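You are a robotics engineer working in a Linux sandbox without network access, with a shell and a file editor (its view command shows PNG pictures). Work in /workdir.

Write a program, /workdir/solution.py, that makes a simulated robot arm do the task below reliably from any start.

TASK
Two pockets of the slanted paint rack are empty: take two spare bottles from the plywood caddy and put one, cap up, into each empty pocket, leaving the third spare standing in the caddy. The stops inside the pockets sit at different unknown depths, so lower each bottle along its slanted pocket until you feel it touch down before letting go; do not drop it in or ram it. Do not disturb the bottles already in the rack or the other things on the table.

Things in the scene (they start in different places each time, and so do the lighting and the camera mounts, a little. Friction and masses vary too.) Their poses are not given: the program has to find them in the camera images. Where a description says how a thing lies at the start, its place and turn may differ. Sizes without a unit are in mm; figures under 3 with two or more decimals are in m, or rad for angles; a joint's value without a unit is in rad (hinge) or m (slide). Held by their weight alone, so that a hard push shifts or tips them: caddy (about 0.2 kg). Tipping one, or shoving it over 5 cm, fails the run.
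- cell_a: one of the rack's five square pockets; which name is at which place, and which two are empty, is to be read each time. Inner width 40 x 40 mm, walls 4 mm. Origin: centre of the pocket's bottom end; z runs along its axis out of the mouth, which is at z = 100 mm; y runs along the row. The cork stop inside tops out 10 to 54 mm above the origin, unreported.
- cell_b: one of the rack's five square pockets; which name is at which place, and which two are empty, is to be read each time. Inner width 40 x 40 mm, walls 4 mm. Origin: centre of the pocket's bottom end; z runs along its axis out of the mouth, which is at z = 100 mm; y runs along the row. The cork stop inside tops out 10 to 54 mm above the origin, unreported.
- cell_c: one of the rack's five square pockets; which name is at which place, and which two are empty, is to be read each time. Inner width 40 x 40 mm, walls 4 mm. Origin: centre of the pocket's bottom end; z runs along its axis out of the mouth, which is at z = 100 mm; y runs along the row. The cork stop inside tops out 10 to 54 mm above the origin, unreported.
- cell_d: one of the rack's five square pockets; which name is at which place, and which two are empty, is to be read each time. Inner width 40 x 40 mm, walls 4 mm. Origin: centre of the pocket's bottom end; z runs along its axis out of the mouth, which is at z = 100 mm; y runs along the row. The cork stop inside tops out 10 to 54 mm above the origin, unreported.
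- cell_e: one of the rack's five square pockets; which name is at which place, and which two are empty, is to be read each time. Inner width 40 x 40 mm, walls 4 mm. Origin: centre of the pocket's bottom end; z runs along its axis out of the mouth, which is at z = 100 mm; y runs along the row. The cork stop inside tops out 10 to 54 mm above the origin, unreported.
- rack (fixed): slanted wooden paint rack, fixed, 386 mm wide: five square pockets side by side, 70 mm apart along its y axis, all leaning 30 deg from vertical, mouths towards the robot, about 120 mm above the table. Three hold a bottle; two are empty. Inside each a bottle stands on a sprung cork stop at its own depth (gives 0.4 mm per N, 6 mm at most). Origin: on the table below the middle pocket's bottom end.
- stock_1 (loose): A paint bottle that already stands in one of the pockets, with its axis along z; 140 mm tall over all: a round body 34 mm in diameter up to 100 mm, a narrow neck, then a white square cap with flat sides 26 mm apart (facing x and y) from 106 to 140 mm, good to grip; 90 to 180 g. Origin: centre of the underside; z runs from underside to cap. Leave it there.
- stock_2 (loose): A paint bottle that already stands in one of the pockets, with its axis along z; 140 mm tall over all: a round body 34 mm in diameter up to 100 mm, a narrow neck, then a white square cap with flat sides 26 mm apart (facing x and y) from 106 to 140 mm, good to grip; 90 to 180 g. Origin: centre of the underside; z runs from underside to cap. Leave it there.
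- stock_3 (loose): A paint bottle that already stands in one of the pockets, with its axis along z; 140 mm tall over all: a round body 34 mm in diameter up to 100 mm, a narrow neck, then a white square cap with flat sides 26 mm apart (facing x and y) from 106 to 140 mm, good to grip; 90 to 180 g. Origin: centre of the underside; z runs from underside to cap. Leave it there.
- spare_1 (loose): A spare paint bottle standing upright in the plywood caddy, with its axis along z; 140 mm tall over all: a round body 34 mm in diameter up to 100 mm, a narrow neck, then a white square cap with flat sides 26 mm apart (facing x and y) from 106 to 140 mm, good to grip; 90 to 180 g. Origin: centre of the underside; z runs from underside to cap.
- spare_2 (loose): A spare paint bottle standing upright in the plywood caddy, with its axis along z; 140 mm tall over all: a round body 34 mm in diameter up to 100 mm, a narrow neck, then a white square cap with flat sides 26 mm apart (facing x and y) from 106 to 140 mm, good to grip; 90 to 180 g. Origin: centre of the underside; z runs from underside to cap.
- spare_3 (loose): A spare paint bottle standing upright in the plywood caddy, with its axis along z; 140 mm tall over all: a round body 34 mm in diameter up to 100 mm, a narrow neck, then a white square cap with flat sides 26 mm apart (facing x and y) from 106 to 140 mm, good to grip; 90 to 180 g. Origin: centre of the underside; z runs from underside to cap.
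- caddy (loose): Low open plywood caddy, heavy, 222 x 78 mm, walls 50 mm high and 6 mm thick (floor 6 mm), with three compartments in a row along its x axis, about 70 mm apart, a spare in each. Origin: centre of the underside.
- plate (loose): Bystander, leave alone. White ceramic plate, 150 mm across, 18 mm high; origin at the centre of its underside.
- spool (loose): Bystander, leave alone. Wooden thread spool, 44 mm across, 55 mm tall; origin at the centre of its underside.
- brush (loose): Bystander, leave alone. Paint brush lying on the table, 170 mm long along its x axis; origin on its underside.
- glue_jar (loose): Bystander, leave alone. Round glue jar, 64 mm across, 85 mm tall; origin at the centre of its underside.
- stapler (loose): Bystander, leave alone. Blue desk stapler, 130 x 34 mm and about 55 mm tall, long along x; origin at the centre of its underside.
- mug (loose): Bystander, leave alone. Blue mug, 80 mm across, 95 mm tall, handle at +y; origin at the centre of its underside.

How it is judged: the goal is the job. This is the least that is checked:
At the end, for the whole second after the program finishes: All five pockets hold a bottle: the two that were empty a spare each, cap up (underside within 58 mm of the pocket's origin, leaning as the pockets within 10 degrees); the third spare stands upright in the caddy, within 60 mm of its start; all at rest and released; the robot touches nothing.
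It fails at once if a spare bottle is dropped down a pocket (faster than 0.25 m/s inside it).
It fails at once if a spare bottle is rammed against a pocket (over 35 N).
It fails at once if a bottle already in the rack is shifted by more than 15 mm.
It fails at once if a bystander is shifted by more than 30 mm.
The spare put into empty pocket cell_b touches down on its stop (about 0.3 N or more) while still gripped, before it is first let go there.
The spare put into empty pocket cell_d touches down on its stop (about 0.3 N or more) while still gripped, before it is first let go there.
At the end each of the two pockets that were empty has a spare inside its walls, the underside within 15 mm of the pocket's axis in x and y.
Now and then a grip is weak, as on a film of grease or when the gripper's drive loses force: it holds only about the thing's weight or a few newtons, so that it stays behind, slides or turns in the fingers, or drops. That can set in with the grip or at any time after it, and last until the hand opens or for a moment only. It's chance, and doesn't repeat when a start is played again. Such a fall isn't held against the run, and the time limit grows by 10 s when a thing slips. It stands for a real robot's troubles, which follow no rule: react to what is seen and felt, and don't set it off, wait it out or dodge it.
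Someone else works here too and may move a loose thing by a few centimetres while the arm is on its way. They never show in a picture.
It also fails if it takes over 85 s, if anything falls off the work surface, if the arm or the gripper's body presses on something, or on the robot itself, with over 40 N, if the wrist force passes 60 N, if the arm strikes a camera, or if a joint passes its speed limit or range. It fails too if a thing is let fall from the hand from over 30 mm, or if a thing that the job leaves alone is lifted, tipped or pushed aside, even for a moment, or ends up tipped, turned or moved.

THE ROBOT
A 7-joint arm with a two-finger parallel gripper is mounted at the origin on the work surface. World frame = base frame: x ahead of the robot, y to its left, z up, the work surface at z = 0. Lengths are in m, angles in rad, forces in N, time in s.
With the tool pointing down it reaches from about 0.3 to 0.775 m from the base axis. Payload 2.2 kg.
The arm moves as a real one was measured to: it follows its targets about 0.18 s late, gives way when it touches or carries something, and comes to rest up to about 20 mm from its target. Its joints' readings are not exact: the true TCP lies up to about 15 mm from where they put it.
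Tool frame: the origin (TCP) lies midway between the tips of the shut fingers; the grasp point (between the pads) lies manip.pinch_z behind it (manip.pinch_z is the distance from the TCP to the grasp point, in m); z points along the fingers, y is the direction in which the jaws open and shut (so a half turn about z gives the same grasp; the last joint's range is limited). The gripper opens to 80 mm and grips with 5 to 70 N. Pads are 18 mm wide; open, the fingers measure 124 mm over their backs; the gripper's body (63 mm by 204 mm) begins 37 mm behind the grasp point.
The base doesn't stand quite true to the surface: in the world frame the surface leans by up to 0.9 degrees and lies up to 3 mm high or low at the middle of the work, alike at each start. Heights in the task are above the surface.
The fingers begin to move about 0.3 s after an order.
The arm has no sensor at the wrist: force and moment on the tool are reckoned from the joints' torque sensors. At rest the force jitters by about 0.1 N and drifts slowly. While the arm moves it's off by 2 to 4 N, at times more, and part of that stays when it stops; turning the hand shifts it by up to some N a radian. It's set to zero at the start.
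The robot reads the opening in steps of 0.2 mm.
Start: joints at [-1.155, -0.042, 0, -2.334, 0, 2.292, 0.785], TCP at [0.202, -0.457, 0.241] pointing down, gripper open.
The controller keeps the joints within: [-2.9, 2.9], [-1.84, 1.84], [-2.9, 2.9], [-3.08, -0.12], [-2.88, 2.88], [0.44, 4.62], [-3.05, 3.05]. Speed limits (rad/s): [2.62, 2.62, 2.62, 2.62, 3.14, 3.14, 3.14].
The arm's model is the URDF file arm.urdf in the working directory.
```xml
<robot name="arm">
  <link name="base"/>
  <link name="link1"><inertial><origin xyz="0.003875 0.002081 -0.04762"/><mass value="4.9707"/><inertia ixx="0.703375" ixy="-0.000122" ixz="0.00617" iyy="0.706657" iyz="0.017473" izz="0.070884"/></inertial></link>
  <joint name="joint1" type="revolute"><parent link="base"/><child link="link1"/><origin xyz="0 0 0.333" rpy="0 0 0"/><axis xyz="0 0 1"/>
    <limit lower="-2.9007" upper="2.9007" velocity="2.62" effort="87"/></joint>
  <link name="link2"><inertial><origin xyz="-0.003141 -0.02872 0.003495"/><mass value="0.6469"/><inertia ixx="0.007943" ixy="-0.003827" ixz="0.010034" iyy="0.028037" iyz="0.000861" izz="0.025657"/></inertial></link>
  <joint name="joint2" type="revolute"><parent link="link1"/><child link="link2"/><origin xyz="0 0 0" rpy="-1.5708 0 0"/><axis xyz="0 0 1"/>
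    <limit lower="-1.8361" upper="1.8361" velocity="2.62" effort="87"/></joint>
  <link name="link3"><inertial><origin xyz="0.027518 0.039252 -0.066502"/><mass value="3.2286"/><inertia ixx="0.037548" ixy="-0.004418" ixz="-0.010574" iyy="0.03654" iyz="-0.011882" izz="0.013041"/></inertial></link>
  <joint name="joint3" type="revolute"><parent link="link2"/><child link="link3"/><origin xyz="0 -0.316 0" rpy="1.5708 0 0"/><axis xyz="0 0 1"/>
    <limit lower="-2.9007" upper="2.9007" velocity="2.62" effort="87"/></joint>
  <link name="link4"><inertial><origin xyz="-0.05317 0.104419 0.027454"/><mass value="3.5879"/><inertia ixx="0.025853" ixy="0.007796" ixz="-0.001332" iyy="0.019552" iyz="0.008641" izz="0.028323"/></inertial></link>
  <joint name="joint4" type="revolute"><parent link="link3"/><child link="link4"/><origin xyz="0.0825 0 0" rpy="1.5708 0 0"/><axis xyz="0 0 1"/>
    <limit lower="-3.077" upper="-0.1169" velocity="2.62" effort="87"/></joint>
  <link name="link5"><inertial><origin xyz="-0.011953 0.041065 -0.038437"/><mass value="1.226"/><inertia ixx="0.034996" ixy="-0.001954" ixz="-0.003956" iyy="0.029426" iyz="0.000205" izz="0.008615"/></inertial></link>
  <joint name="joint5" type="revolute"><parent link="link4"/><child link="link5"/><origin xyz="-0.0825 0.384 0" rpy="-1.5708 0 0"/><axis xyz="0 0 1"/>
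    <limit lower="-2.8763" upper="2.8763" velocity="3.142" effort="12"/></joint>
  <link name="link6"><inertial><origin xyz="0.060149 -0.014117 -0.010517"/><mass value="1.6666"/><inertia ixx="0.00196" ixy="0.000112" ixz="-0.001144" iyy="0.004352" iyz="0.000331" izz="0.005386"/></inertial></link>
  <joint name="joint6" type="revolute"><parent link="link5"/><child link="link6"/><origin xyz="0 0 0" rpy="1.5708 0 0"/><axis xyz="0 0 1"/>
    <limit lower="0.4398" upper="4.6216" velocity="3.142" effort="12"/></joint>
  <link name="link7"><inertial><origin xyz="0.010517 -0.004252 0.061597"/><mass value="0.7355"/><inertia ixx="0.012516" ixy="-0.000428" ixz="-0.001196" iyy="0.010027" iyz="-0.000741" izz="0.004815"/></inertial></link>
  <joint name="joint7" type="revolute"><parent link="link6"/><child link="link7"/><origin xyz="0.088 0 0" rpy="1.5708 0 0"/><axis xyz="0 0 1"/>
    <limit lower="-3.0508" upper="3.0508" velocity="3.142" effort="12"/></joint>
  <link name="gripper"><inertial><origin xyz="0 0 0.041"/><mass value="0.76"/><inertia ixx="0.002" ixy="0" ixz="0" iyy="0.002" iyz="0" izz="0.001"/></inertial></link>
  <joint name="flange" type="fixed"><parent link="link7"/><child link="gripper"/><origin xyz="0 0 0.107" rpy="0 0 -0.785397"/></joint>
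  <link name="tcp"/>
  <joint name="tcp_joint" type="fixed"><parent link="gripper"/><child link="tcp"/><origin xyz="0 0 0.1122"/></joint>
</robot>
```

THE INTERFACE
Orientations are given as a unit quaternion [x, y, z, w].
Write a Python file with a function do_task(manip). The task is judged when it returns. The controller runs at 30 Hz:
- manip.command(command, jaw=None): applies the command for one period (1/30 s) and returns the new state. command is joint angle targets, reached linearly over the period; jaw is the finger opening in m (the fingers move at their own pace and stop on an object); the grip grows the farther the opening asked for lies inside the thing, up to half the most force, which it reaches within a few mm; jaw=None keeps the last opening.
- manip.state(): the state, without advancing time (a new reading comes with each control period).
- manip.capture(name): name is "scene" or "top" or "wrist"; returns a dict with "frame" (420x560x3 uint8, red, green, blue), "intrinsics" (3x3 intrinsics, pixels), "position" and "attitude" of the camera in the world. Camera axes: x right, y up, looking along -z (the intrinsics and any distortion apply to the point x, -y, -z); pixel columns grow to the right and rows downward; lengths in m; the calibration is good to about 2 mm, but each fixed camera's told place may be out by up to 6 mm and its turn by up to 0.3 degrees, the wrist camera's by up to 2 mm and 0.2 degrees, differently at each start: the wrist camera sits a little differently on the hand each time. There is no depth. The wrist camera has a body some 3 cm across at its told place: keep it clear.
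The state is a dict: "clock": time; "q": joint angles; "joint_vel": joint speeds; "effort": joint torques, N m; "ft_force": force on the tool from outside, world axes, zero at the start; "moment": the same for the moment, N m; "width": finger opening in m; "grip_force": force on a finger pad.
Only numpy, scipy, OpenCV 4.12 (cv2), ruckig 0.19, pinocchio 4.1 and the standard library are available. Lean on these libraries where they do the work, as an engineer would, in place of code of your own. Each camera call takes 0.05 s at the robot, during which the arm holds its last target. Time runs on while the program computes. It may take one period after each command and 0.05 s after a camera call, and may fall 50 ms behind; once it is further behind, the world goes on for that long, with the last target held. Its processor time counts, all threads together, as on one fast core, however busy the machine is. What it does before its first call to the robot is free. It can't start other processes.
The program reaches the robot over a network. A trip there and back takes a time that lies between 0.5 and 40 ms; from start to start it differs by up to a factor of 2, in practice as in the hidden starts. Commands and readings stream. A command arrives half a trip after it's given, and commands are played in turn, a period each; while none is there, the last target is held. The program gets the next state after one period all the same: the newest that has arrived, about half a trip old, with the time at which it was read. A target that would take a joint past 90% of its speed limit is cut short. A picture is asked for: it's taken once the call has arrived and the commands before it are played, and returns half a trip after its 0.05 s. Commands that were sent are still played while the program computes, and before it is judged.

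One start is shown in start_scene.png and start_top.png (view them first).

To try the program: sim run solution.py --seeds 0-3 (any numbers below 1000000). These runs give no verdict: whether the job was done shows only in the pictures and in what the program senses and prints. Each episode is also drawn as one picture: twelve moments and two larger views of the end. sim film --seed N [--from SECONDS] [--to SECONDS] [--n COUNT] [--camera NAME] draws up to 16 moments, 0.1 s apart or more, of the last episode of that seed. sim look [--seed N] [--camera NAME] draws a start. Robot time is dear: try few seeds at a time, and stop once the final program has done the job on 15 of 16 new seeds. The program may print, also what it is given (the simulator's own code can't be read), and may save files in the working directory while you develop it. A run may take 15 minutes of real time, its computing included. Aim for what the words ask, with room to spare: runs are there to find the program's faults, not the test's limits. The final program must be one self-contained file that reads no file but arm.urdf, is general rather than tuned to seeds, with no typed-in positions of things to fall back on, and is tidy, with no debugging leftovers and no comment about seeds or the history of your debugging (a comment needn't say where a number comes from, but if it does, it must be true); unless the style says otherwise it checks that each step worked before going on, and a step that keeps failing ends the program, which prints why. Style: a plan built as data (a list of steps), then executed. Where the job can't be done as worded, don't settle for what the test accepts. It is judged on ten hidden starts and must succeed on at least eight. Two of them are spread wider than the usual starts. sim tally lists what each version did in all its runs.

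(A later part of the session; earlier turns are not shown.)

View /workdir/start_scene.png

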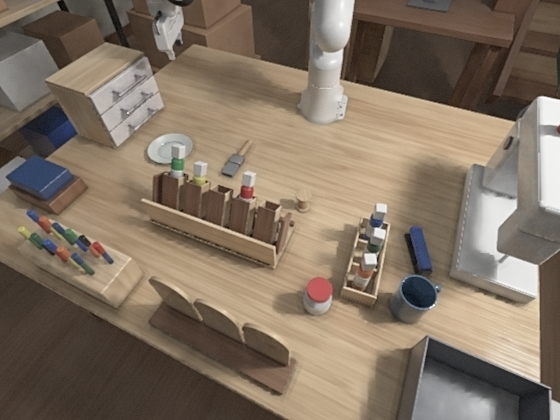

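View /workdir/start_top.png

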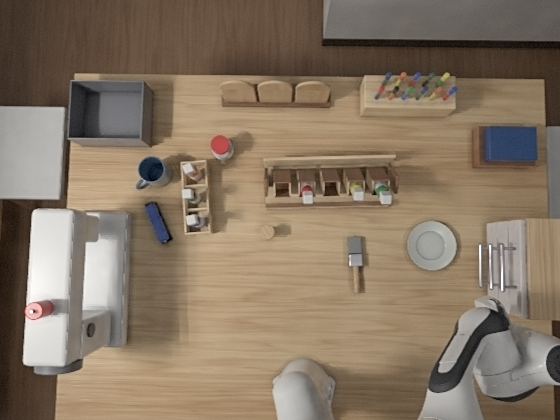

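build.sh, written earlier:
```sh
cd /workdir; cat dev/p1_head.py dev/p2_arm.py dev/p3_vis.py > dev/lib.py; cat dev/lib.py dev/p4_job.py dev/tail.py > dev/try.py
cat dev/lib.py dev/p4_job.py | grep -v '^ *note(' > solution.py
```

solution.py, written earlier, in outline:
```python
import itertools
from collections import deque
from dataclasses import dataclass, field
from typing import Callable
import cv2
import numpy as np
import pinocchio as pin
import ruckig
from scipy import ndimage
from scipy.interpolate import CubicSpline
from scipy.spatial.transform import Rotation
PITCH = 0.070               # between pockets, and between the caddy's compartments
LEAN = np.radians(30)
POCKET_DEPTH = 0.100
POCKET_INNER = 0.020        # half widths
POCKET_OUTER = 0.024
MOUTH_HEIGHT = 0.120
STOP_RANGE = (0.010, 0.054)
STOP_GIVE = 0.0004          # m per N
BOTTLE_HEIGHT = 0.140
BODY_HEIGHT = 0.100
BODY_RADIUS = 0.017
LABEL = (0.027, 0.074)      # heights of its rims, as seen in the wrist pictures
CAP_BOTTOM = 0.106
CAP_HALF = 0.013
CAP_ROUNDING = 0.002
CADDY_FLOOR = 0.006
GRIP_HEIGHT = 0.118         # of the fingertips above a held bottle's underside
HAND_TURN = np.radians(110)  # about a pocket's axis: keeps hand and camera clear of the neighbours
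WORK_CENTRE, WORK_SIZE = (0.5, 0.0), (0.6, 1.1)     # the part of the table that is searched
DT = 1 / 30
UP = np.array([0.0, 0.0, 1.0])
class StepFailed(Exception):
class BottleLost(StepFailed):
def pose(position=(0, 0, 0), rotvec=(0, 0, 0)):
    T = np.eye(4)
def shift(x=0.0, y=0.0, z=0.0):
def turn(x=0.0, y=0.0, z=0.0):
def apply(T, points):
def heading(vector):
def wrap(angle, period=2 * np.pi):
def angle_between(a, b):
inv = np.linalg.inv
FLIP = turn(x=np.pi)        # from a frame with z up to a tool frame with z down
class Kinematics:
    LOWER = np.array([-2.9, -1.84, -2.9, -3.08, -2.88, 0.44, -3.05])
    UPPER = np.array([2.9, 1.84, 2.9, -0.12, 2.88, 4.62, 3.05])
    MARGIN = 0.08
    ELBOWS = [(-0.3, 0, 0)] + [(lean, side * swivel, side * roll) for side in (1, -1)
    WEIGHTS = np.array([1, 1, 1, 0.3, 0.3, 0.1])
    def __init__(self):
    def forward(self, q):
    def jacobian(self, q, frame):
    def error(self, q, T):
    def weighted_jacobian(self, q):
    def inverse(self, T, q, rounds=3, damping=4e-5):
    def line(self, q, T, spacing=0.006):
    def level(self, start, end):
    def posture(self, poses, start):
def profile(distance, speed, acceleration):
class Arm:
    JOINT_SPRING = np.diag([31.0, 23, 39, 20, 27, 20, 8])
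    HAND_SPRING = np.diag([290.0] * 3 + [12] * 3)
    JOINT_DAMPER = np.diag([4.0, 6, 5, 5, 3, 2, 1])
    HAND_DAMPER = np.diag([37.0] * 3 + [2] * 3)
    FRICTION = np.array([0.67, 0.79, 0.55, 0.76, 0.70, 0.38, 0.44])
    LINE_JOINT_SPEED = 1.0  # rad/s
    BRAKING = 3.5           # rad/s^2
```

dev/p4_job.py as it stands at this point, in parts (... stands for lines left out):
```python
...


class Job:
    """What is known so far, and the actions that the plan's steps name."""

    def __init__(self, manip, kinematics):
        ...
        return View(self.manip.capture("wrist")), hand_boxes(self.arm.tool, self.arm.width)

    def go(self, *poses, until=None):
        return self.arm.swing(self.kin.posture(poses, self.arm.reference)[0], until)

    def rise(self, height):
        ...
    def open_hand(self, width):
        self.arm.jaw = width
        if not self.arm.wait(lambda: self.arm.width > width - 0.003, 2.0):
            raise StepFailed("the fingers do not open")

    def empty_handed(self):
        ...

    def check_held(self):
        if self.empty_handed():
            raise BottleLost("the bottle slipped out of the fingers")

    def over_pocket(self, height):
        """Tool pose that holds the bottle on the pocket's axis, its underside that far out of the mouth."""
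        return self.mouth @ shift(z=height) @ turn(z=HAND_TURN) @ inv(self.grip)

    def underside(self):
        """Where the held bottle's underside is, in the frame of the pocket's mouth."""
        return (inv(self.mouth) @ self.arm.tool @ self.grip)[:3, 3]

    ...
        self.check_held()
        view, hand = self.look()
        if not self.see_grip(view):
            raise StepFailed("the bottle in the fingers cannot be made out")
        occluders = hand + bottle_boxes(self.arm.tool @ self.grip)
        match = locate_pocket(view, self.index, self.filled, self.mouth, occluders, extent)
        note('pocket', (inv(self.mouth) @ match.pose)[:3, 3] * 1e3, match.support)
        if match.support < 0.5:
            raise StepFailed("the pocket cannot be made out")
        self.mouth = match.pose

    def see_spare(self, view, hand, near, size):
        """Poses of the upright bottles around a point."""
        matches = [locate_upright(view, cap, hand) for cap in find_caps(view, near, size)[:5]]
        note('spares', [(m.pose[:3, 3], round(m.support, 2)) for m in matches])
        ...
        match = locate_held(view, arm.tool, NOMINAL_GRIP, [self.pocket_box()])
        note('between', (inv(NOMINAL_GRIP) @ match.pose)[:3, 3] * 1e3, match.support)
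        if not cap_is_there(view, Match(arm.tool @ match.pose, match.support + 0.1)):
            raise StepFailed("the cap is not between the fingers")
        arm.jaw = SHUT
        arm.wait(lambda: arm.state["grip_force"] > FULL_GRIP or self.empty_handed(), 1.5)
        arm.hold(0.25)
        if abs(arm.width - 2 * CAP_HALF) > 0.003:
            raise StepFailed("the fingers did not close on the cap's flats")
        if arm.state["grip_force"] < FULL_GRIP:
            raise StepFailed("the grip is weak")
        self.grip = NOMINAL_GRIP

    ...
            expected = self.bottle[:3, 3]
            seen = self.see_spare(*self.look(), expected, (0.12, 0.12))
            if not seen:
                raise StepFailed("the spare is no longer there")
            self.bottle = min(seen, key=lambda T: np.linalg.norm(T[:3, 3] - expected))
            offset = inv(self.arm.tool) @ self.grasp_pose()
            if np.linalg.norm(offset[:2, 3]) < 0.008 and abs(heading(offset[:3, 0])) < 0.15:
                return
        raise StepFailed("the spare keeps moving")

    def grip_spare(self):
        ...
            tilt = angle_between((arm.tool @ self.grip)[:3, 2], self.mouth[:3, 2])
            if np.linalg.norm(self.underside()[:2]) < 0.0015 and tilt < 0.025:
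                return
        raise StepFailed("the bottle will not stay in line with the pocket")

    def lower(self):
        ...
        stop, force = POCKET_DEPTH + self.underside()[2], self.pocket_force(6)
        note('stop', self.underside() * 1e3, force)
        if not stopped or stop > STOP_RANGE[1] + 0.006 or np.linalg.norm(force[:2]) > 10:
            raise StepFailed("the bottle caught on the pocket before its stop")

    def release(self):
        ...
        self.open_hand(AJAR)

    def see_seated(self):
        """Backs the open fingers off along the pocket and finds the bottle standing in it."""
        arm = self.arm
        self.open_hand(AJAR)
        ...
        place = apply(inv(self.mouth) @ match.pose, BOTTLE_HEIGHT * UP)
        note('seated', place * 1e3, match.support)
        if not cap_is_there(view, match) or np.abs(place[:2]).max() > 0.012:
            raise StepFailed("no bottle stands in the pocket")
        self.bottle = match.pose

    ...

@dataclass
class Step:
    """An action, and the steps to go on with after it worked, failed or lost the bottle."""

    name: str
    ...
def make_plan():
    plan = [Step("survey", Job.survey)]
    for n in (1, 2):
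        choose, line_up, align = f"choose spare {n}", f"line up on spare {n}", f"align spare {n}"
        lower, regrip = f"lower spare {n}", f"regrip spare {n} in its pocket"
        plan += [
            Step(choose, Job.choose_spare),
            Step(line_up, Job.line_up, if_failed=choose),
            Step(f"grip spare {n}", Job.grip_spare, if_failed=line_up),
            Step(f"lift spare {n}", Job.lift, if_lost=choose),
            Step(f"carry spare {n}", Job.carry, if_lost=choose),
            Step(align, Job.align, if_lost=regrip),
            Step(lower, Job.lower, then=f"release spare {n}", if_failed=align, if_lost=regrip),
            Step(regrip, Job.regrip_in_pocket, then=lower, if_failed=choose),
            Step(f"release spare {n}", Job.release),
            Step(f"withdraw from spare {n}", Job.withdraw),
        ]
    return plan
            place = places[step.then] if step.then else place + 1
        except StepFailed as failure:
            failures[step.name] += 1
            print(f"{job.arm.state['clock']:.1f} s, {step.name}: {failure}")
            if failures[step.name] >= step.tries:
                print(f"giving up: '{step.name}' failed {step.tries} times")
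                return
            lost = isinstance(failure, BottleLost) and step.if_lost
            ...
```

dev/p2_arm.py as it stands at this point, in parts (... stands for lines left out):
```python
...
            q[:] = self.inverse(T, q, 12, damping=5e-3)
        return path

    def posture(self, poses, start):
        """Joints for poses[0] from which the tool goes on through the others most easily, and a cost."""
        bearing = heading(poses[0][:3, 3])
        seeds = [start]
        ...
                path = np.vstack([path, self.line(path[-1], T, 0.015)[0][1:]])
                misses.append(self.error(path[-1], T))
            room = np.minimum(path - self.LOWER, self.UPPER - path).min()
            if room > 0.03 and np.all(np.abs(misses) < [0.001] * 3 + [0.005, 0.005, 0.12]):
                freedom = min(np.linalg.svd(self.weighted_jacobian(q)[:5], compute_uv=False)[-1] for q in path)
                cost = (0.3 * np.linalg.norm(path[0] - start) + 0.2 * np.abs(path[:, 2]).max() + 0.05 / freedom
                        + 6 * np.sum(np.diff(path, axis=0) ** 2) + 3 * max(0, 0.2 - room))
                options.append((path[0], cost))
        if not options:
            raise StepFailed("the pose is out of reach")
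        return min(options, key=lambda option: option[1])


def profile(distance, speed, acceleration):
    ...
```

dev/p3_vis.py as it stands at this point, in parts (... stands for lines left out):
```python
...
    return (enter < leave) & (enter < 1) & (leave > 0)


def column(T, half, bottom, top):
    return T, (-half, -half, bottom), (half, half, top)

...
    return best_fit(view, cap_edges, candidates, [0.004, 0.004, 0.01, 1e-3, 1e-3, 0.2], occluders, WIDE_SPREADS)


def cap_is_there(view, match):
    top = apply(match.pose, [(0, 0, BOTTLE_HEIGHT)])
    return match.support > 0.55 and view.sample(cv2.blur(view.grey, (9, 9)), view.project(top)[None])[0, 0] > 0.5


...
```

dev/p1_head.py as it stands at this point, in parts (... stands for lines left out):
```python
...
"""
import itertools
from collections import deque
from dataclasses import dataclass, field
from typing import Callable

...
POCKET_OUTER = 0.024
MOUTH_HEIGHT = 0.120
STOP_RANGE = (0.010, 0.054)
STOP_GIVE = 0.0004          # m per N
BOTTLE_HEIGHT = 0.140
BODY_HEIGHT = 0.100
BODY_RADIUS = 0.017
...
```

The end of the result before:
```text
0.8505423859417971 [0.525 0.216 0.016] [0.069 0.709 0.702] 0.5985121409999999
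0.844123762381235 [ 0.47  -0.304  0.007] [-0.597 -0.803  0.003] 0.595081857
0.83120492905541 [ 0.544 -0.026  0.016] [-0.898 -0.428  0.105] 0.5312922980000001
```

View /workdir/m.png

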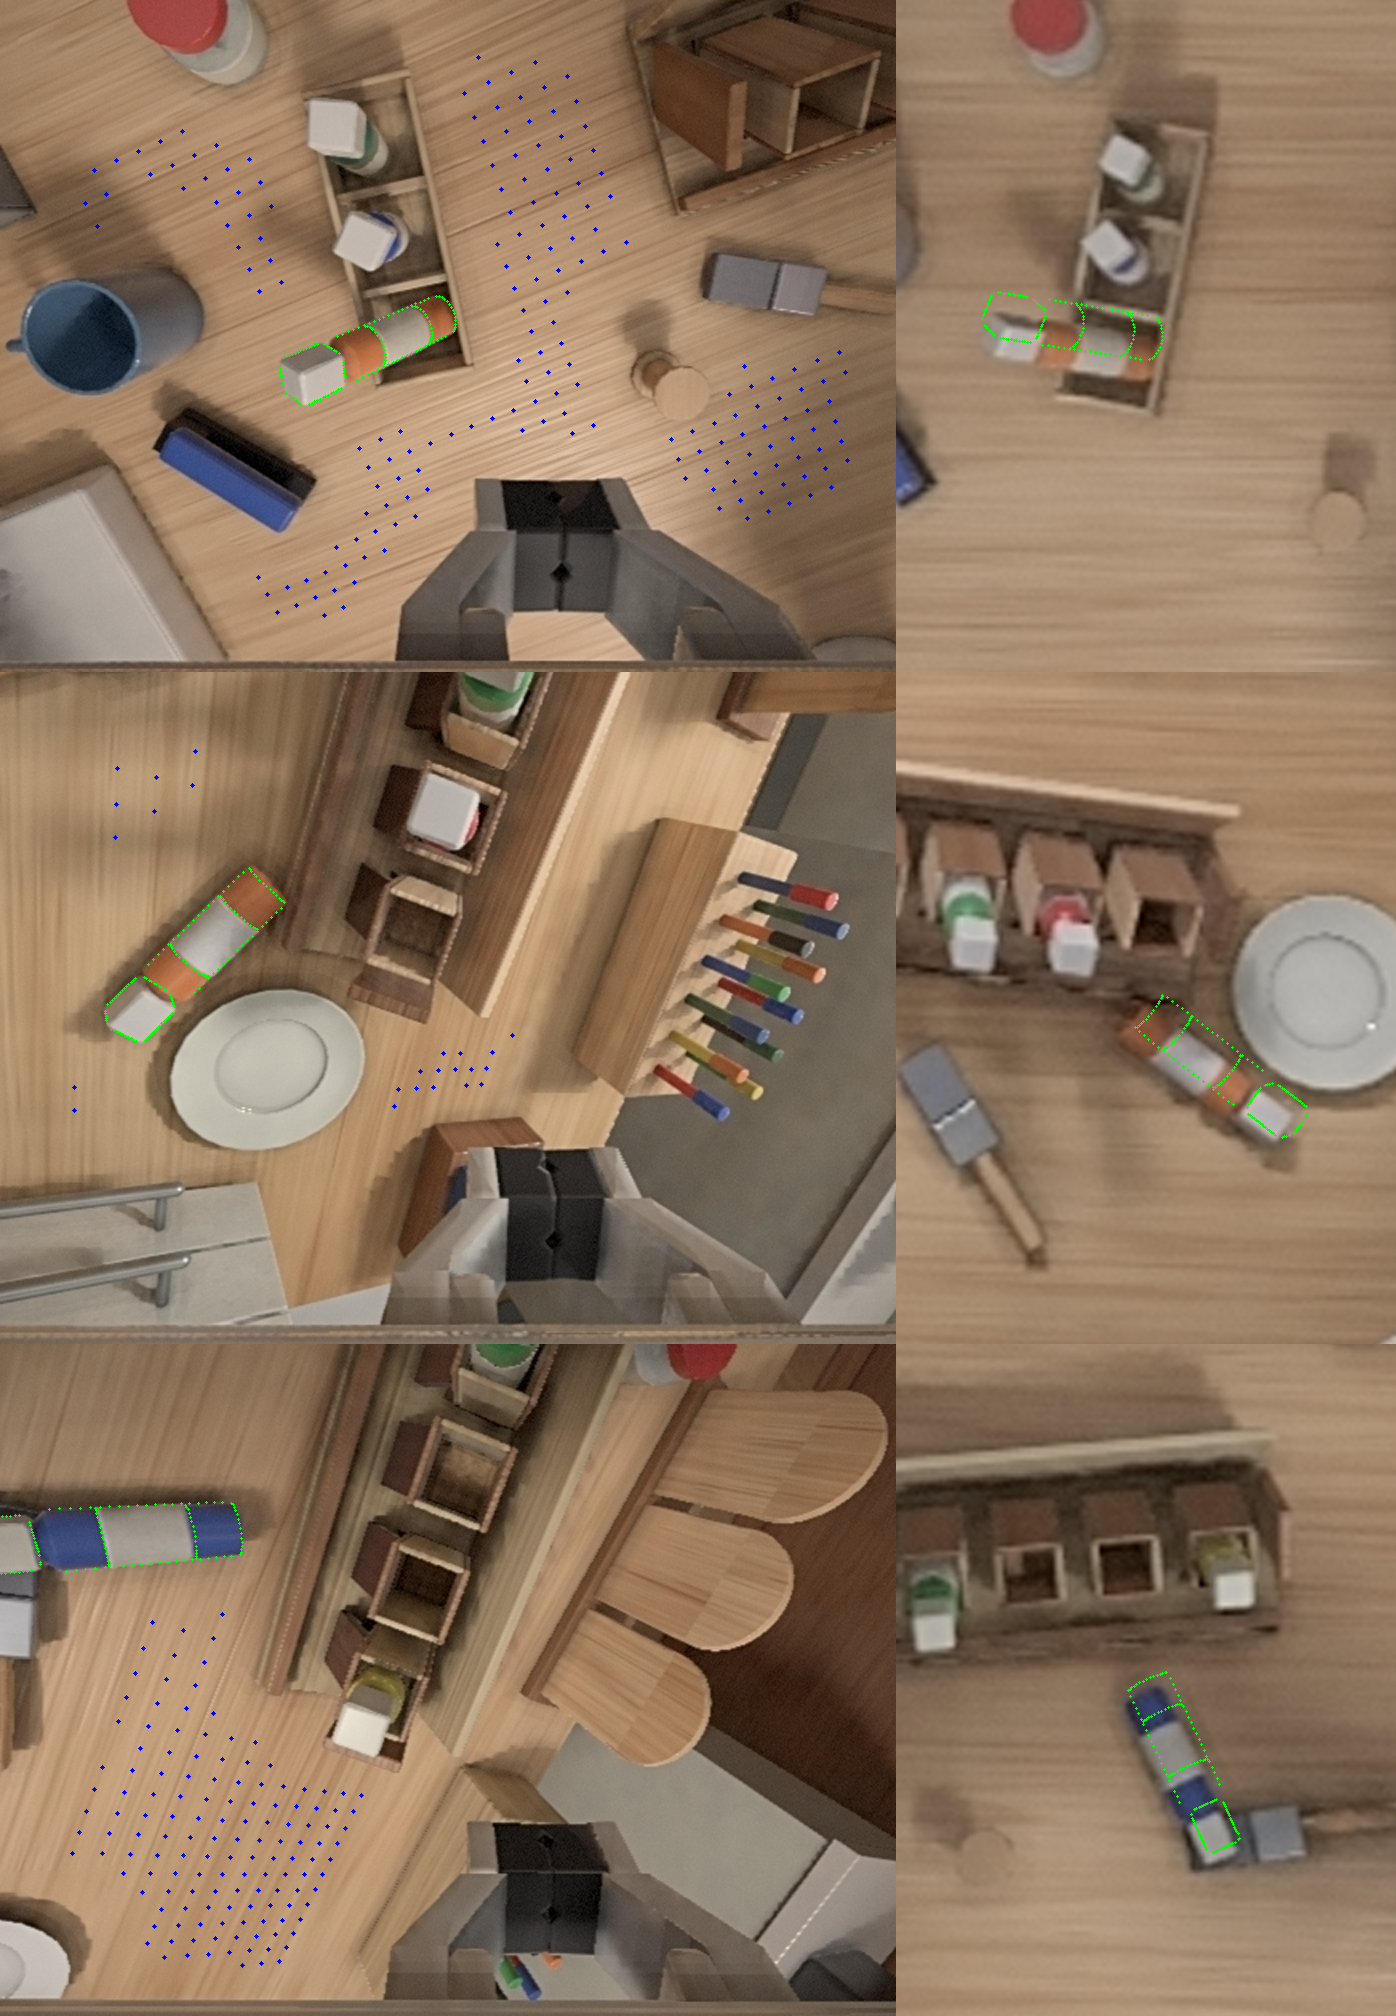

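```bash
cd /workdir; cat > dev/p4_job.py <<'E'
# ---------------------------------------------------------------- the steps

NOMINAL_GRIP = FLIP @ shift(z=-GRIP_HEIGHT)     # a bottle's pose in the tool frame
OPEN, AJAR, SHUT = 0.056, 0.044, 0.0
FULL_GRIP = 28.0            # N; a sound grip reads 35
TOUCH_FORCE = 6.0           # N; well above the noise of the force reading
STANDOFF = 0.040            # of the fingertips from their place on the cap, for the last look
HOVERS = (0.030, 0.013, 0.010, 0.010)   # of the bottle's underside from the mouth, look by look
CARRY_HEIGHT = 0.235        # of the bottle's underside: above every cap in the rack
TRAVEL_HEIGHT = 0.27        # of the empty hand's fingertips
CAP_OUT = BOTTLE_HEIGHT + STOP_RANGE[1] - POCKET_DEPTH      # the most a cap stands out of its pocket

# Points on the outside of gripper, camera and wrist, in the tool frame.
HAND_POINTS = np.array([*itertools.product((-0.032, 0.032), steps(0.102, 0.034), (-0.046, -0.11)),
                        *itertools.product((0.05, 0.09), (-0.04, 0.005), (-0.07, -0.11)),
                        *itertools.product((-0.05, 0.05), (-0.05, 0.05), (-0.16, -0.22, -0.28))])


class Job:
    """What is known so far, and the actions that the plan's steps name."""

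    def __init__(self, manip, kinematics):
        self.manip, self.kin = manip, kinematics
        self.arm = Arm(manip, kinematics)
        self.rack = None            # the middle pocket's mouth, by the top camera
        self.filled = set()         # pockets that hold a bottle, numbered along the row
        self.index = None           # the pocket being filled
        self.mouth = None           # its mouth, by the wrist camera
        self.caddy = None           # middle of the row of spare caps, x along the row
        self.others = []            # poses of the spares left standing in it
        self.bottle = None          # pose of the bottle to be gripped
        self.grip = NOMINAL_GRIP
        self.free_force = None      # the force reading while the bottle hangs free
        self.lost_at = None         # where the hand was when a bottle that is still missing slipped out
        self.spots = []             # bare places on the table near a fallen bottle
        self.stood_at = None        # where a fallen bottle has been stood up

    # Moving and feeling.

    def go(self, *poses, until=None):
        """Swings to the first pose, in a posture that suits the later ones too."""
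        self.arm.swing(self.kin.posture(poses, self.arm.reference)[0], until)

    def rise(self, height, until=None):
        if self.arm.goal[2, 3] < height - 0.005:
            self.arm.glide(shift(z=height - self.arm.goal[2, 3]) @ self.arm.goal, until=until)

    def reach(self, T, speed):
        """Moves the open hand to T, and stops if it meets anything."""
        arm, rest = self.arm, self.arm.force(6)
        if arm.glide(T, speed, until=lambda: np.linalg.norm(arm.force() - rest) > TOUCH_FORCE + 1):
            arm.glide(arm.tool @ shift(z=-0.02), 0.08)
            raise StepFailed("the hand bumped into something")

    def open_hand(self, width):
        self.arm.jaw = width
        if not self.arm.wait(lambda: self.arm.width > width - 0.004, 2.0):
            raise StepFailed("the fingers do not open")

    def squeeze(self, widest):
        arm = self.arm
        arm.jaw = SHUT
        arm.wait(lambda: arm.state["grip_force"] > FULL_GRIP or self.empty_handed(), 1.3)
        arm.hold(0.25)
        if self.empty_handed() or arm.width > widest:
            raise StepFailed("the fingers did not close on the cap")
        if arm.state["grip_force"] < FULL_GRIP:
            raise StepFailed("the grip is weak")

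    def let_go(self):
        for width in self.arm.width + np.linspace(-0.003, 0.006, 18):
            self.arm.jaw = width
            self.arm.hold(DT)
        self.open_hand(AJAR)

    def empty_handed(self):
        return self.arm.width < 2 * CAP_HALF - 0.004

    def check_held(self):
        if self.empty_handed():
            self.lost_at = self.arm.tool[:3, 3]
            raise BottleLost("the bottle slipped out of the fingers")

    # Geometry of the job.

    def pocket(self, index):
        return self.rack @ shift(y=(index - 2) * PITCH)

    def over_pocket(self, height):
        """Tool pose that holds the bottle on the pocket's axis, its underside that far out of the mouth."""
        return self.mouth @ shift(z=height) @ turn(z=HAND_TURN) @ inv(self.grip)

    def underside(self):
        """Where the held bottle's underside is, in the frame of the pocket's mouth."""
        return (inv(self.mouth) @ self.arm.tool @ self.grip)[:3, 3]

    def pocket_force(self, periods=3):
        return (self.arm.force(periods) - self.free_force) @ self.mouth[:3, :3]

    def grasp_pose(self):
        """Tool pose on an upright bottle's cap, with the jaws as nearly across the caddy as its faces allow."""
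        yaw = heading(self.caddy[:3, 0])
        yaw += wrap(heading(self.bottle[:3, 0]) - yaw, np.pi / 2)
        return shift(*self.bottle[:3, 3]) @ turn(z=yaw) @ inv(NOMINAL_GRIP)

    def stray_grasp_pose(self, slant):
        """Tool pose on a fallen bottle's cap: jaws level, camera on top, at most slant from vertical."""
        axis, cap = self.bottle[:3, 2], apply(self.bottle, 0.124 * UP)
        tilt = min(angle_between(axis, UP), slant)
        return shift(*cap) @ turn(z=heading(-axis)) @ turn(y=-tilt) @ shift(z=-0.005) @ FLIP

    def standing_bottles(self):
        return ([column(self.pocket(index), 0.03, 0, CAP_OUT + 0.01) for index in self.filled]
                + [column(T, 0.03, 0, BOTTLE_HEIGHT + 0.01) for T in self.others])

    def hand_fits(self, tool):
        frame = (self.rack @ turn(y=LEAN), (-0.05, -0.205, -MOUTH_HEIGHT), (0.11, 0.205, 0.025))
        points = apply(tool, HAND_POINTS)
        return not any(inside(points, box).any() for box in (frame, *self.standing_bottles()))

    # Looking.

    def look(self):
        return View(self.manip.capture("wrist")), hand_boxes(self.arm.tool, self.arm.width)

    def see_held(self, view, expected):
        return locate_held(view, self.arm.tool, expected, [column(self.mouth, POCKET_OUTER, -POCKET_DEPTH, 0)])

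    def see_upright(self, near, size):
        """Poses of the upright bottles around a point."""
        view, hand = self.look()
        matches = [locate_upright(view, cap, hand) for cap in find_caps(view, near, size)[:5]]
        note('spares', *[np.r_[m.pose[:3, 3] * 1e3, m.support * 100].astype(int) for m in matches])
        return [match.pose for match in matches if cap_is_there(view, match) and abs(match.pose[2, 3]) < 0.03]

    def see_bottle_and_pocket(self, extent):
        self.check_held()
        view, hand = self.look()
        held = self.see_held(view, self.grip)
        note('grip', (inv(NOMINAL_GRIP) @ held.pose)[:3, 3] * 1e3, held.support)
        if held.support < 0.5:
            raise StepFailed("the bottle in the fingers cannot be made out")
        self.grip = held.pose
        occluders = hand + bottle_boxes(self.arm.tool @ self.grip)
        match = locate_pocket(view, self.index, self.filled, self.mouth, occluders, extent)
        note('pocket', (inv(self.mouth) @ match.pose)[:3, 3] * 1e3, match.support)
        if match.support < 0.4:
            raise StepFailed("the pocket cannot be made out")
        self.mouth = match.pose

    def see_seated(self):
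        """Backs the open fingers off along the pocket and finds the bottle standing in it."""
        arm = self.arm
        self.open_hand(AJAR)
        arm.yielding = False
        back = CAP_OUT + 0.02 - apply(inv(self.mouth), arm.goal[:3, 3])[2]
        arm.glide(shift(*(max(back, 0) * self.mouth[:3, 2])) @ arm.goal, 0.15)
        arm.settle(0.004, 0.2)
        view, hand = self.look()
        match = locate_seated(view, self.mouth, hand)
        cap = apply(inv(self.mouth) @ match.pose, BOTTLE_HEIGHT * UP)
        note('seated', cap * 1e3, match.support)
        if not cap_is_there(view, match) or np.abs(cap[:2]).max() > 0.012:
            raise BottleLost("no bottle stands in the pocket")
        return cap

    def close_on(self, grasp):
        """Moves the open fingers along a bottle's axis onto its cap and grips it."""
        self.reach(grasp, 0.08)
        self.arm.settle(0.002, 0.4)
        view, _ = self.look()
        held = self.see_held(view, NOMINAL_GRIP)
        note('between', (inv(NOMINAL_GRIP) @ held.pose)[:3, 3] * 1e3, held.support)
        if not cap_is_there(view, Match(self.arm.tool @ held.pose, held.support), 0.45):
            raise StepFailed("the cap is not between the fingers")
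        self.squeeze(2 * CAP_HALF + 0.003)
        self.grip = NOMINAL_GRIP

    # The plan's actions.

    def survey(self):
        top, scene = View(self.manip.capture("top")), View(self.manip.capture("scene"))
        self.rack, filled = find_rack(top)
        self.filled = set(filled.tolist())
        caps = find_spares(top, scene, self.rack)
        self.caddy = shift(*caps.mean(axis=0)) @ turn(z=heading(caps[2] - caps[0]))

    def choose_spare(self):
        self.index = min(set(range(5)) - self.filled)
        self.mouth = self.pocket(self.index)
        self.arm.jaw = OPEN
        self.rise(TRAVEL_HEIGHT)
        place = self.caddy.copy()
        if self.stood_at is not None:
            place[:2, 3] = self.stood_at[:2]
        self.go(shift(z=0.17) @ place @ FLIP, place @ FLIP)
        self.arm.settle(0.005, 0.4)
        if self.stood_at is None:
            spares, expected = self.see_upright(place[:3, 3], (0.32, 0.22)), 6 - len(self.filled)
        else:
            spares, expected = self.see_upright(place[:3, 3], (0.10, 0.10)), 1
        if self.lost_at is not None and len(spares) < expected:
            self.others = spares or self.others
            raise BottleLost("the bottle that slipped does not stand where it was taken")
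        if not spares:
            raise StepFailed("no spare in view")
        self.lost_at = None
        self.bottle, *others = sorted(spares, key=lambda T: np.linalg.norm(T[:2, 3]))
        if self.stood_at is None:
            self.others = others

    def line_up(self):
        self.open_hand(OPEN)
        self.rise(self.bottle[2, 3] + GRIP_HEIGHT + STANDOFF - 0.01)
        for _ in range(3):
            self.arm.glide(shift(z=STANDOFF) @ self.grasp_pose())
            self.arm.settle(0.003, 0.5)
            expected = self.bottle[:3, 3]
            seen = self.see_upright(expected, (0.12, 0.12))
            if not seen:
                raise StepFailed("the spare is no longer there")
            self.bottle = min(seen, key=lambda T: np.linalg.norm(T[:3, 3] - expected))
            offset = inv(self.arm.tool) @ self.grasp_pose()
            if np.linalg.norm(offset[:2, 3]) < 0.008 and abs(heading(offset[:3, 0])) < 0.15:
                return
        raise StepFailed("the spare keeps moving")

    def grip_spare(self):
        self.close_on(self.grasp_pose())

    def lift(self):
        self.rise(CARRY_HEIGHT + GRIP_HEIGHT, self.empty_handed)
        self.check_held()

    def carry(self):
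        hover = self.over_pocket(HOVERS[0])
        above = shift(z=CARRY_HEIGHT - (hover @ self.grip)[2, 3]) @ hover
        self.go(above, hover, self.over_pocket(STOP_RANGE[0] - POCKET_DEPTH), until=self.empty_handed)
        self.check_held()
        self.arm.settle(0.004, 0.4)
        self.see_bottle_and_pocket(0.030)

    def align(self):
        """Closes in along the pocket's axis, so that the joints' play is taken up as it will be going in."""
        arm = self.arm
        arm.yielding = False
        if self.underside()[2] < HOVERS[0] - 0.005:
            arm.glide(shift(*((HOVERS[0] - self.underside()[2]) * self.mouth[:3, 2])) @ arm.tool, 0.06)
            arm.settle()
            self.see_bottle_and_pocket(0.012)
        for height in HOVERS:
            arm.glide(self.over_pocket(height), until=self.empty_handed)
            arm.settle(0.0015, 0.5)
            self.see_bottle_and_pocket(0.008)
            note('offset', self.underside() * 1e3)
            tilt = angle_between((arm.tool @ self.grip)[:3, 2], self.mouth[:3, 2])
            if height < HOVERS[0] and np.linalg.norm(self.underside()[:2]) < 0.002 and tilt < 0.03:
                return
        raise StepFailed("the bottle will not stay in line with the pocket")

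    def lower(self):
        """Slides the bottle down the pocket until its stop pushes back."""
        arm = self.arm
        self.free_force = arm.force(10)

        def felt():
            arm.yielding = arm.yielding or self.underside()[2] < -0.008
            return self.pocket_force()[2] > TOUCH_FORCE or self.empty_handed()

        # The way goes on past the deepest stop by as much as a weakly held cap can slide.
        end = self.over_pocket(STOP_RANGE[0] - POCKET_DEPTH - 0.04)
        stopped = arm.glide(end, 0.028, 0.2, felt, via=self.over_pocket(self.underside()[2] - 0.006))
        arm.yielding = True
        arm.hold(0.25)
        self.check_held()
        held = self.see_held(self.look()[0], self.grip)
        note('grip', (inv(NOMINAL_GRIP) @ held.pose)[:3, 3] * 1e3, held.support)
        if held.support > 0.6:
            self.grip = held.pose
        stop, force = POCKET_DEPTH + self.underside()[2], self.pocket_force(6)
        note('stop', self.underside() * 1e3, force)
        if not stopped:
            raise StepFailed("no stop was felt")
        if stop > STOP_RANGE[1] + 0.006 or np.linalg.norm(force[:2]) > 10:
            raise StepFailed("the bottle caught on the pocket before its stop")
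        print(f"pocket {self.index + 1}: touched down {1000 * stop:.0f} mm above its bottom, with {force[2]:.1f} N")

    def release(self):
        """Takes most of the load off the sprung stop, so that it does not kick the bottle, and lets go."""
        eased = shift(*(0.015 * self.mouth[:3, 2])) @ self.arm.goal
        self.arm.glide(eased, 0.008, 0.2, lambda: self.pocket_force()[2] < 3.0)
        note('eased', self.underside() * 1e3, self.pocket_force())
        self.let_go()

    def withdraw(self):
        self.see_seated()
        self.filled.add(self.index)
        self.lost_at = self.stood_at = None
        self.rise(TRAVEL_HEIGHT)

    def regrip_in_pocket(self):
        bottom = self.see_seated() - BOTTLE_HEIGHT * UP
        self.close_on(self.mouth @ shift(*bottom) @ turn(z=HAND_TURN) @ inv(NOMINAL_GRIP))

    def search_stray(self):
        self.arm.jaw, self.arm.yielding, self.stood_at = OPEN, False, None
        self.rise(TRAVEL_HEIGHT)
        yaw = heading(self.arm.goal[:3, 0])
        for x, y, _ in (self.lost_at, apply(self.rack, (-0.08, 0, 0)), self.caddy[:3, 3]):
            self.go(shift(x, y, 0.38) @ turn(z=yaw) @ FLIP)
            self.arm.settle(0.005, 0.4)
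            view, hand = self.look()
            match = find_stray(view, hand + self.standing_bottles())
            note('stray', match.pose[:3, 3] * 1e3, match.pose[:3, 2] * 100, match.support)
            if match.support > 0.6:
                self.bottle, self.spots = match.pose, free_spots(view)
                return
            yaw = 0.0
        raise StepFailed("the fallen bottle is not to be seen")

    def grip_stray(self):
        arm = self.arm
        self.open_hand(OPEN)
        high = apply(self.bottle, BOTTLE_HEIGHT * UP)[2] > 0.07
        for slant in np.radians((50, 35, 20, 5) if high else (35, 20, 5)):
            grasp = self.stray_grasp_pose(slant)
            standoff = grasp @ shift(z=-0.06)
            above = shift(z=TRAVEL_HEIGHT - standoff[2, 3]) @ standoff
            if all(self.hand_fits(T) for T in (grasp, standoff, (above + standoff) / 2)):
                if self.kin.postures((above, standoff, grasp), arm.reference):
                    break
        else:
            raise StepFailed("the hand cannot get at the fallen bottle")
        self.rise(TRAVEL_HEIGHT)
        self.go(above, standoff, grasp)
        self.reach(standoff, 0.2)
        arm.settle(0.003, 0.5)
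        view, hand = self.look()
        match = refit_stray(view, self.bottle, hand, 0.014)
        note('stray', match.pose[:3, 3] * 1e3, match.pose[:3, 2] * 100, match.support, np.degrees(slant))
        if match.support < 0.55:
            raise StepFailed("the fallen bottle is not where it was seen")
        self.bottle = match.pose
        grasp = self.stray_grasp_pose(slant)
        self.reach(grasp @ shift(z=-0.035), 0.1)
        self.reach(grasp, 0.06)
        arm.settle(0.002, 0.4)
        self.squeeze(2 * np.sqrt(2) * CAP_HALF + 0.002)
        self.grip = inv(arm.tool) @ self.bottle

    def standing_place(self):
        """A bare spot and a turn of the held bottle for which hand and arm have room."""
        def roomy(spot):
            around = [shift(*spot) @ turn(z=yaw) @ inv(NOMINAL_GRIP) for yaw in np.radians((-45, 0, 45))]
            return 0.36 < np.linalg.norm(spot) < 0.66 and all(self.hand_fits(T) for T in around)

        middle = (self.arm.tool[:3, 3] + self.rack[:3, 3]) / 2
        spots = sorted(self.spots, key=lambda spot: np.linalg.norm((spot - middle)[:2]))
        for spot in itertools.islice(filter(roomy, spots), 0, 40, 4):
            options = []
            for yaw in np.radians(np.arange(0, 360, 45)):
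                tool = shift(*spot) @ turn(z=yaw) @ inv(self.grip)
                if self.hand_fits(tool) and self.hand_fits(tool @ shift(z=-0.05)):
                    postures = self.kin.postures((shift(z=0.2) @ tool, tool), self.arm.reference)
                    options += [(cost, q, tool) for q, cost in postures]
            if options:
                return spot, *min(options, key=lambda option: option[0])[1:]
        raise StepFailed("no room to stand the bottle up")

    def stand_stray(self):
        arm = self.arm
        self.rise(0.32, self.empty_handed)
        self.check_held()
        arm.settle(0.005, 0.3)
        view, hand = self.look()
        match = refit_stray(view, arm.tool @ self.grip, hand, 0.010)
        note('in hand', (inv(arm.tool @ self.grip) @ match.pose)[:3, 2:].T * [[100], [1000]], match.support)
        if match.support > 0.55:
            self.grip = inv(arm.tool) @ match.pose
        spot, q, tool = self.standing_place()
        note('spot', spot * 1e3, q)
        arm.swing(q, self.empty_handed)
        self.check_held()
        arm.glide(shift(z=0.025) @ tool, until=self.empty_handed)
        arm.settle(0.004, 0.3)
        rest = arm.force(6)
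        stopped = arm.glide(shift(z=-0.04) @ tool, 0.028, 0.2,
                            lambda: (arm.force() - rest)[2] > TOUCH_FORCE - 1 or self.empty_handed())
        self.check_held()
        if not stopped:
            raise StepFailed("the table was not felt")
        arm.yielding = True
        self.let_go()
        self.open_hand(OPEN)
        arm.glide(arm.goal @ shift(z=-0.05), 0.1)
        arm.yielding = False
        self.lost_at = self.stood_at = spot

    def check_caddy(self):
        views = [View(self.manip.capture(name)) for name in ("top", "scene")]
        if not any(find_caps(view, self.caddy[:3, 3], (0.3, 0.2)) for view in views):
            raise StepFailed("the third spare is not seen standing in the caddy")


# ---------------------------------------------------------------- the plan

@dataclass
class Step:
    """An action, and the steps to go on with after it worked, failed or lost the bottle."""

    name: str
    action: Callable
    then: str = None        # by default the next in the list
    if_failed: str = None   # by default the same again
    if_lost: str = None     # by default as if_failed
    tries: int = 4


def make_plan():
    plan = [Step("survey", Job.survey)]
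    for n in (1, 2):
        choose, line_up, align, lower, regrip, search = (
            f"{verb} spare {n}" for verb in ("choose", "line up on", "align", "lower", "regrip", "search for"))
        plan += [
            Step(choose, Job.choose_spare, if_lost=search),
            Step(line_up, Job.line_up, if_failed=choose),
            Step(f"grip spare {n}", Job.grip_spare, if_failed=line_up),
            Step(f"lift spare {n}", Job.lift, if_lost=choose),
            Step(f"carry spare {n}", Job.carry, if_lost=search),
            Step(align, Job.align, if_lost=regrip),
            Step(lower, Job.lower, if_failed=align, if_lost=regrip),
            Step(f"release spare {n}", Job.release),
            Step(f"withdraw from spare {n}", Job.withdraw, then="choose spare 2" if n == 1 else "check the caddy"),
            # These are only reached after a slip.
            Step(regrip, Job.regrip_in_pocket, then=lower, if_lost=search),
            Step(search, Job.search_stray, if_failed=choose, tries=2),
            Step(f"grip fallen spare {n}", Job.grip_stray, tries=3),
            Step(f"stand up spare {n}", Job.stand_stray, then=choose, if_lost=search, tries=3),
        ]
    return plan + [Step("check the caddy", Job.check_caddy, tries=2)]


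def execute(plan, job):
    places = {step.name: place for place, step in enumerate(plan)}
    failures = dict.fromkeys(places, 0)
    place = 0
    while place < len(plan):
        step = plan[place]
        note('--', step.name)
        try:
            step.action(job)
            place = places[step.then] if step.then else place + 1
        except StepFailed as failure:
            failures[step.name] += 1
            print(f"{job.arm.state['clock']:.1f} s, {step.name}: {failure}")
            if failures[step.name] >= step.tries:
                print(f"giving up: '{step.name}' failed {step.tries} times")
                return
            lost = isinstance(failure, BottleLost) and step.if_lost
            place = places[lost or step.if_failed or step.name]
    print("done: both pockets are filled and the third spare stands in the caddy")


def do_task(manip):
    kinematics = Kinematics()
    execute(make_plan(), Job(manip, kinematics))
E
python3 - <<'E'
s=open('dev/p2_arm.py').read()
s=s.replace('''    def posture(self, poses, start):
        """Joints for poses[0] from which the tool goes on through the others most easily, and a cost."""''','''    def stays_clear(self, q):
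        """Whether the elbow is well above the table and the wrist well away from the base."""
        pin.forwardKinematics(self.model, self.data, q)
        elbow, wrist = self.data.oMi[4].translation, self.data.oMi[6].translation
        return elbow[2] > 0.25 and wrist[2] > 0.17 and (wrist[2] > 0.3 or np.linalg.norm(wrist[:2]) > 0.22)

    def postures(self, poses, start):
        """Joints for poses[0] from which the tool can go on through the others, each with a cost."""''')
s=s.replace('''            if room > 0.03 and np.all(np.abs(misses) < [0.001] * 3 + [0.005, 0.005, 0.12]):''','''            reached = np.all(np.abs(misses) < [0.001] * 3 + [0.005, 0.005, 0.12])
            if reached and room > 0.03 and self.stays_clear(path[-1]):''')
s=s.replace('''        if not options:
            raise StepFailed("the pose is out of reach")
        return min(options, key=lambda option: option[1])
''','''        return sorted(options, key=lambda option: option[1])
''')
open('dev/p2_arm.py','w').write(s)
s=open('dev/p4_job.py').read()
s=s.replace('''        self.arm.swing(self.kin.posture(poses, self.arm.reference)[0], until)''','''        postures = self.kin.postures(poses, self.arm.reference)
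        if not postures:
            raise StepFailed("the place is out of reach")
        self.arm.swing(postures[0][0], until)''')
s=s.replace("        self.rise(TRAVEL_HEIGHT)\n        place =","        self.rise(TRAVEL_HEIGHT - 0.03)\n        place =")
open('dev/p4_job.py','w').write(s)
s=open('dev/p3_vis.py').read()
s=s.replace("def cap_is_there(view, match):","def cap_is_there(view, match, support=0.55):").replace("match.support > 0.55 and","match.support > support and")
s=s.replace("def column(T","def inside(points, box):\n    T, low, high = box\n    points = apply(inv(T), points)\n    return np.all((points > low) & (points < high), axis=1)\n\n\ndef column(T")
open('dev/p3_vis.py','w').write(s)
s=open('dev/p1_head.py').read()
s=s.replace("import dataclass, field","import dataclass").replace("STOP_GIVE = 0.0004          # m per N\n","")
open('dev/p1_head.py','w').write(s)
E
sh dev/build.sh
cat > dev/drop.py <<'E'


_do0=_do
def _do(m):
    cmd=m.command; st={}
    lift=Job.lift
    def mylift(job):
        if 't0' not in st:
            st['t0']=job.arm.state['clock']; st['d']=DELAY(job); print('DROP AT',st['t0']+st['d'])
        lift(job)
    Job.lift=mylift
    def command(q,jaw=None):
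        on='t0' in st and st['d']<ARM[0].state['clock']-st['t0']<st['d']+.4
        return cmd(q,.031 if on else jaw)
    m.command=command
    _do0(m)
DELAY=lambda job: np.random.default_rng(int(job.rack[0,3]*1e6)).uniform(.6,4.6)
E
cat >> dev/build.sh <<'E'
cat dev/try.py dev/drop.py > dev/try_drop.py
E
sh dev/build.sh; python3 -c "import solution"; sim run dev/try_drop.py --seeds 6-7
```

```text
seed 6: ran (83.94 s, 5.24 s of it while the program computed)
  peaks (forces smoothed over 0.04 s; joint_speed as a share of its limit): {'wrist_N': 7.7, 'joint_speed': 0.54}
  printed:
      0.0 -- survey
      0.0 -- choose spare 1
      2.8 spares [521 240   4  75] [661 216  13  86] [599 227  16  99]
      2.8 -- line up on spare 1
      4.7 spares [517 246   4  84]
      4.7 -- grip spare 1
      6.2 between [4.3 1.2 4.7] 0.78
      7.3 -- lift spare 1
    DROP AT 8.388779094726939
      8.8 -- carry spare 1
    9.5 s, carry spare 1: the bottle slipped out of the fingers
      9.5 -- search for spare 1
     10.9 stray [524.1 212.5  16.1] [23.8 67.2 70.1] 0.87
     10.9 -- grip fallen spare 1
     15.4 stray [520.1 218.4  23.4] [22.5 66.5 71.2] 0.9 35.0
     18.5 -- stand up spare 1
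     20.2 in hand [[  0.7   1.5 100. ]
     [ -0.7  -1.7   2.5]] 0.83
     20.2 spot [540.  50.   0.] [ 0.1 -0.  -0.1 -2.1  0.2  2.1  2.3]
     27.6 -- choose spare 1
     30.5 spares [541  46   1  77] [497  -1   8  61]
     30.5 -- line up on spare 1
     32.3 spares [539  51   2  64] [511 -24   0  55]
     33.8 spares [522 -37   1  52] [503  16  -1  19]
    33.8 s, line up on spare 1: the spare is no longer there
     33.8 -- choose spare 1
     36.5 spares [542  46   2  77] [497   0   7  66]
     36.5 -- line up on spare 1
     38.3 spares [539  51   1  62] [502 -25 -14  48]
     39.9 spares [539  49   2  84] [494  99   0   0]
     39.9 -- grip spare 1
     41.4 between [ 1.  -1.  -1.2] 0.74
     42.5 -- lift spare 1
     44.1 -- carry spare 1
     46.9 grip [ 6.5 -0.7 -3. ] 0.7
     46.9 pocket [ 8.7 -8.3 -1.7] 0.93
     46.9 -- align spare 1
     49.5 grip [ 6.7 -0.1 -3.4] 0.79
     49.5 pocket [-4.1  2.1  0.2] 0.75
     49.5 offset [ 3.9 -3.3 29.2]
     50.8 grip [ 7.3 -0.4 -3.6] 0.82
     50.8 pocket [-0.9  0.4 -0.2] 0.76
     50.8 offset [ 1.1 -1.  13.2]
     50.8 -- lower spare 1
     55.1 grip [ 6.6 -0.3 -3.8] 0.84
     55.1 stop [ -0.4  -1.1 -88.8] [-1.6 -0.4  6.1]
    pocket 2: touched down 11 mm above its bottom, with 6.1 N
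     55.1 -- release spare 1
     55.7 eased [ -0.3  -1.1 -88.6] [-1.3 -0.4  2.8]
     56.8 -- withdraw from spare 1
     58.1 seated [-0.7 -1.8 51. ] 0.98
     59.1 -- choose spare 2
     62.6 spares [660 216  12  86] [599 227  16  97]
     62.6 -- line up on spare 2
     64.4 spares [595 230  10  78] [657 220  12  77]
     64.4 -- grip spare 2
     66.0 between [ 0.2 -0.5 -1.3] 0.73
     67.0 -- lift spare 2
     68.6 -- carry spare 2
     71.6 grip [ 0.3  0.5 -0.6] 0.76
     71.6 pocket [13.4 -2.7 -0.9] 0.89
     71.6 -- align spare 2
     73.5 grip [ 0.3  1.  -1.3] 0.83
     73.5 pocket [-3.6  0.9 -0.3] 0.73
     73.5 offset [ 4.  -1.7 29.1]
     74.8 grip [ 0.6  1.1 -1.4] 0.85
     74.8 pocket [ 0.1 -0.  -0.8] 0.77
     74.8 offset [ 0.9 -0.2 14. ]
     74.8 -- lower spare 2
     78.0 grip [-0.5  1.1 -1.2] 0.84
     78.0 stop [  0.8  -3.5 -56.9] [-1.8 -0.6  8.2]
    pocket 5: touched down 43 mm above its bottom, with 8.2 N
     78.0 -- release spare 2
     79.1 eased [  1.6  -3.1 -54.6] [-0.5 -0.6  2.7]
     80.2 -- withdraw from spare 2
     81.3 seated [-4.  -2.7 85.5] 0.95
     82.4 -- check the caddy
    done: both pockets are filled and the third spare stands in the caddy
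    tag 44170029
seed 7: ran (86.22 s, 4.72 s of it while the program computed)
  peaks (forces smoothed over 0.04 s; joint_speed as a share of its limit): {'wrist_N': 10.29, 'joint_speed': 0.55}
  printed:
      0.0 -- survey
      0.0 -- choose spare 1
      3.0 spares [367 296   1  99] [441 319  12  99] [505 318  11  97] [254 375  -6   0]
      3.0 -- line up on spare 1
      4.9 spares [365 301   9  92] [301 226  -5   0] [344 351  12   0]
      4.9 -- grip spare 1
      6.4 between [1.5 0.1 3.2] 0.75
      7.5 -- lift spare 1
    DROP AT 10.334666455083738
      9.0 -- carry spare 1
    11.3 s, carry spare 1: the bottle slipped out of the fingers
     11.3 -- search for spare 1
     12.8 stray [ 386.6 -207.9    4.2] [-81.5 -58.    0.4] 0.85
     12.8 -- grip fallen spare 1
     18.3 stray [ 376.6 -198.6   11.1] [-80.  -59.9   3.4] 0.87 35.0
     21.4 -- stand up spare 1
     23.5 in hand [[  2.8  -1.3 100. ]
     [ -2.   -0.2  -0.8]] 0.8
     23.5 spot [ 380. -290.    0.] [-0.9  0.2 -0.  -1.9  0.6  1.4  1.4]
     31.3 -- choose spare 1
     34.3 spares [ 384 -296   -7   94]
     34.3 -- line up on spare 1
     36.0 spares [ 386 -292    0   85] [ 312 -290   -4    0] [ 439 -350   -5   35] [ 438 -336   11   37]
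     36.0 -- grip spare 1
     37.7 between [-1.2 -0.8 -0.9] 0.71
     38.7 -- lift spare 1
     40.3 -- carry spare 1
     43.1 grip [-0.3 -2.4  3.4] 0.81
     43.1 pocket [  6.7 -11.2  -1.7] 0.81
     43.1 -- align spare 1
     45.1 grip [-0.2 -2.1  3.3] 0.88
     45.1 pocket [-3.5  1.6 -1.4] 0.67
     45.1 offset [ 4.  -2.8 30.9]
     46.4 grip [ 0.4 -2.6  3.3] 0.89
     46.4 pocket [-1.4  0.5 -0.1] 0.61
     46.4 offset [ 1.8 -0.8 13.5]
     46.4 -- lower spare 1
     49.6 grip [ 1.2 -2.7  3.3] 0.91
     49.6 stop [ -0.9   0.9 -56.1] [-1.5  0.7  7.7]
    pocket 1: touched down 44 mm above its bottom, with 7.7 N
     49.6 -- release spare 1
     50.8 eased [  0.2   1.1 -53.9] [-0.8  0.3  2.9]
     51.9 -- withdraw from spare 1
     53.0 seated [-2.7 -0.8 87.3] 0.75
     54.1 -- choose spare 2
     57.3 spares [441 319   7  99] [505 318  11  98] [254 379  -5   0]
     57.3 -- line up on spare 2
     59.1 spares [436 320   8  97] [501 321  10  94] [395 364  -7   3]
     59.1 -- grip spare 2
     60.7 between [ 1.4 -0.4  2. ] 0.78
     61.8 -- lift spare 2
     63.3 -- carry spare 2
     66.0 grip [ 2.2 -0.   0.4] 0.88
     66.0 pocket [10.1 -6.  -1.9] 0.76
     66.0 -- align spare 2
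     68.1 grip [2.6 0.2 0.3] 0.87
     68.1 pocket [-4.8  0.9 -0. ] 0.61
     68.1 offset [ 4.4 -1.1 28.9]
     69.4 grip [2.7 0.2 0.3] 0.87
     69.4 pocket [-1.8  0.1 -0.2] 0.65
     69.4 offset [ 2.9 -0.9 13.2]
     70.3 grip [ 2.2 -0.3  0.5] 0.87
     70.3 pocket [-1.2  0.2  0.2] 0.73
     70.3 offset [1.9 0.1 9.3]
     70.3 -- lower spare 2
     71.4 grip [2.6 0.1 0.5] 0.88
     71.4 stop [-0.7  0.8 -0.8] [-1.6 -0.3  7.5]
    71.4 s, lower spare 2: the bottle caught on the pocket before its stop
     71.4 -- align spare 2
     73.3 grip [ 2.2 -0.1  0.4] 0.88
     73.3 pocket [ 1.7 -0.2 -0.1] 0.69
     74.4 grip [ 2.3 -0.1  0.4] 0.86
     74.4 pocket [ 0.6 -0.   0.3] 0.62
     74.4 offset [ 0.4 -1.1 29.5]
     75.7 grip [2.3 0.2 0.1] 0.86
     75.7 pocket [-2.   0.1 -0.3] 0.71
     75.7 offset [ 1.9  0.3 14.2]
     75.7 -- lower spare 2
     80.0 grip [ 2.3 -0.   0.4] 0.87
     80.0 stop [  0.5  -2.2 -88. ] [-1.8  0.   9.2]
    pocket 4: touched down 12 mm above its bottom, with 9.2 N
     80.0 -- release spare 2
     81.2 eased [  0.6  -2.  -85.7] [-1.1 -0.4  2.9]
     82.2 -- withdraw from spare 2
     83.5 seated [-0.2 -2.2 55.1] 0.92
     84.6 -- check the caddy
    done: both pockets are filled and the third spare stands in the caddy
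    tag 40133034
seed 6 drawn, picture: /workdir/pics/film_13_6.png
seed 7 drawn, picture: /workdir/pics/film_13_7.png
2 run
```

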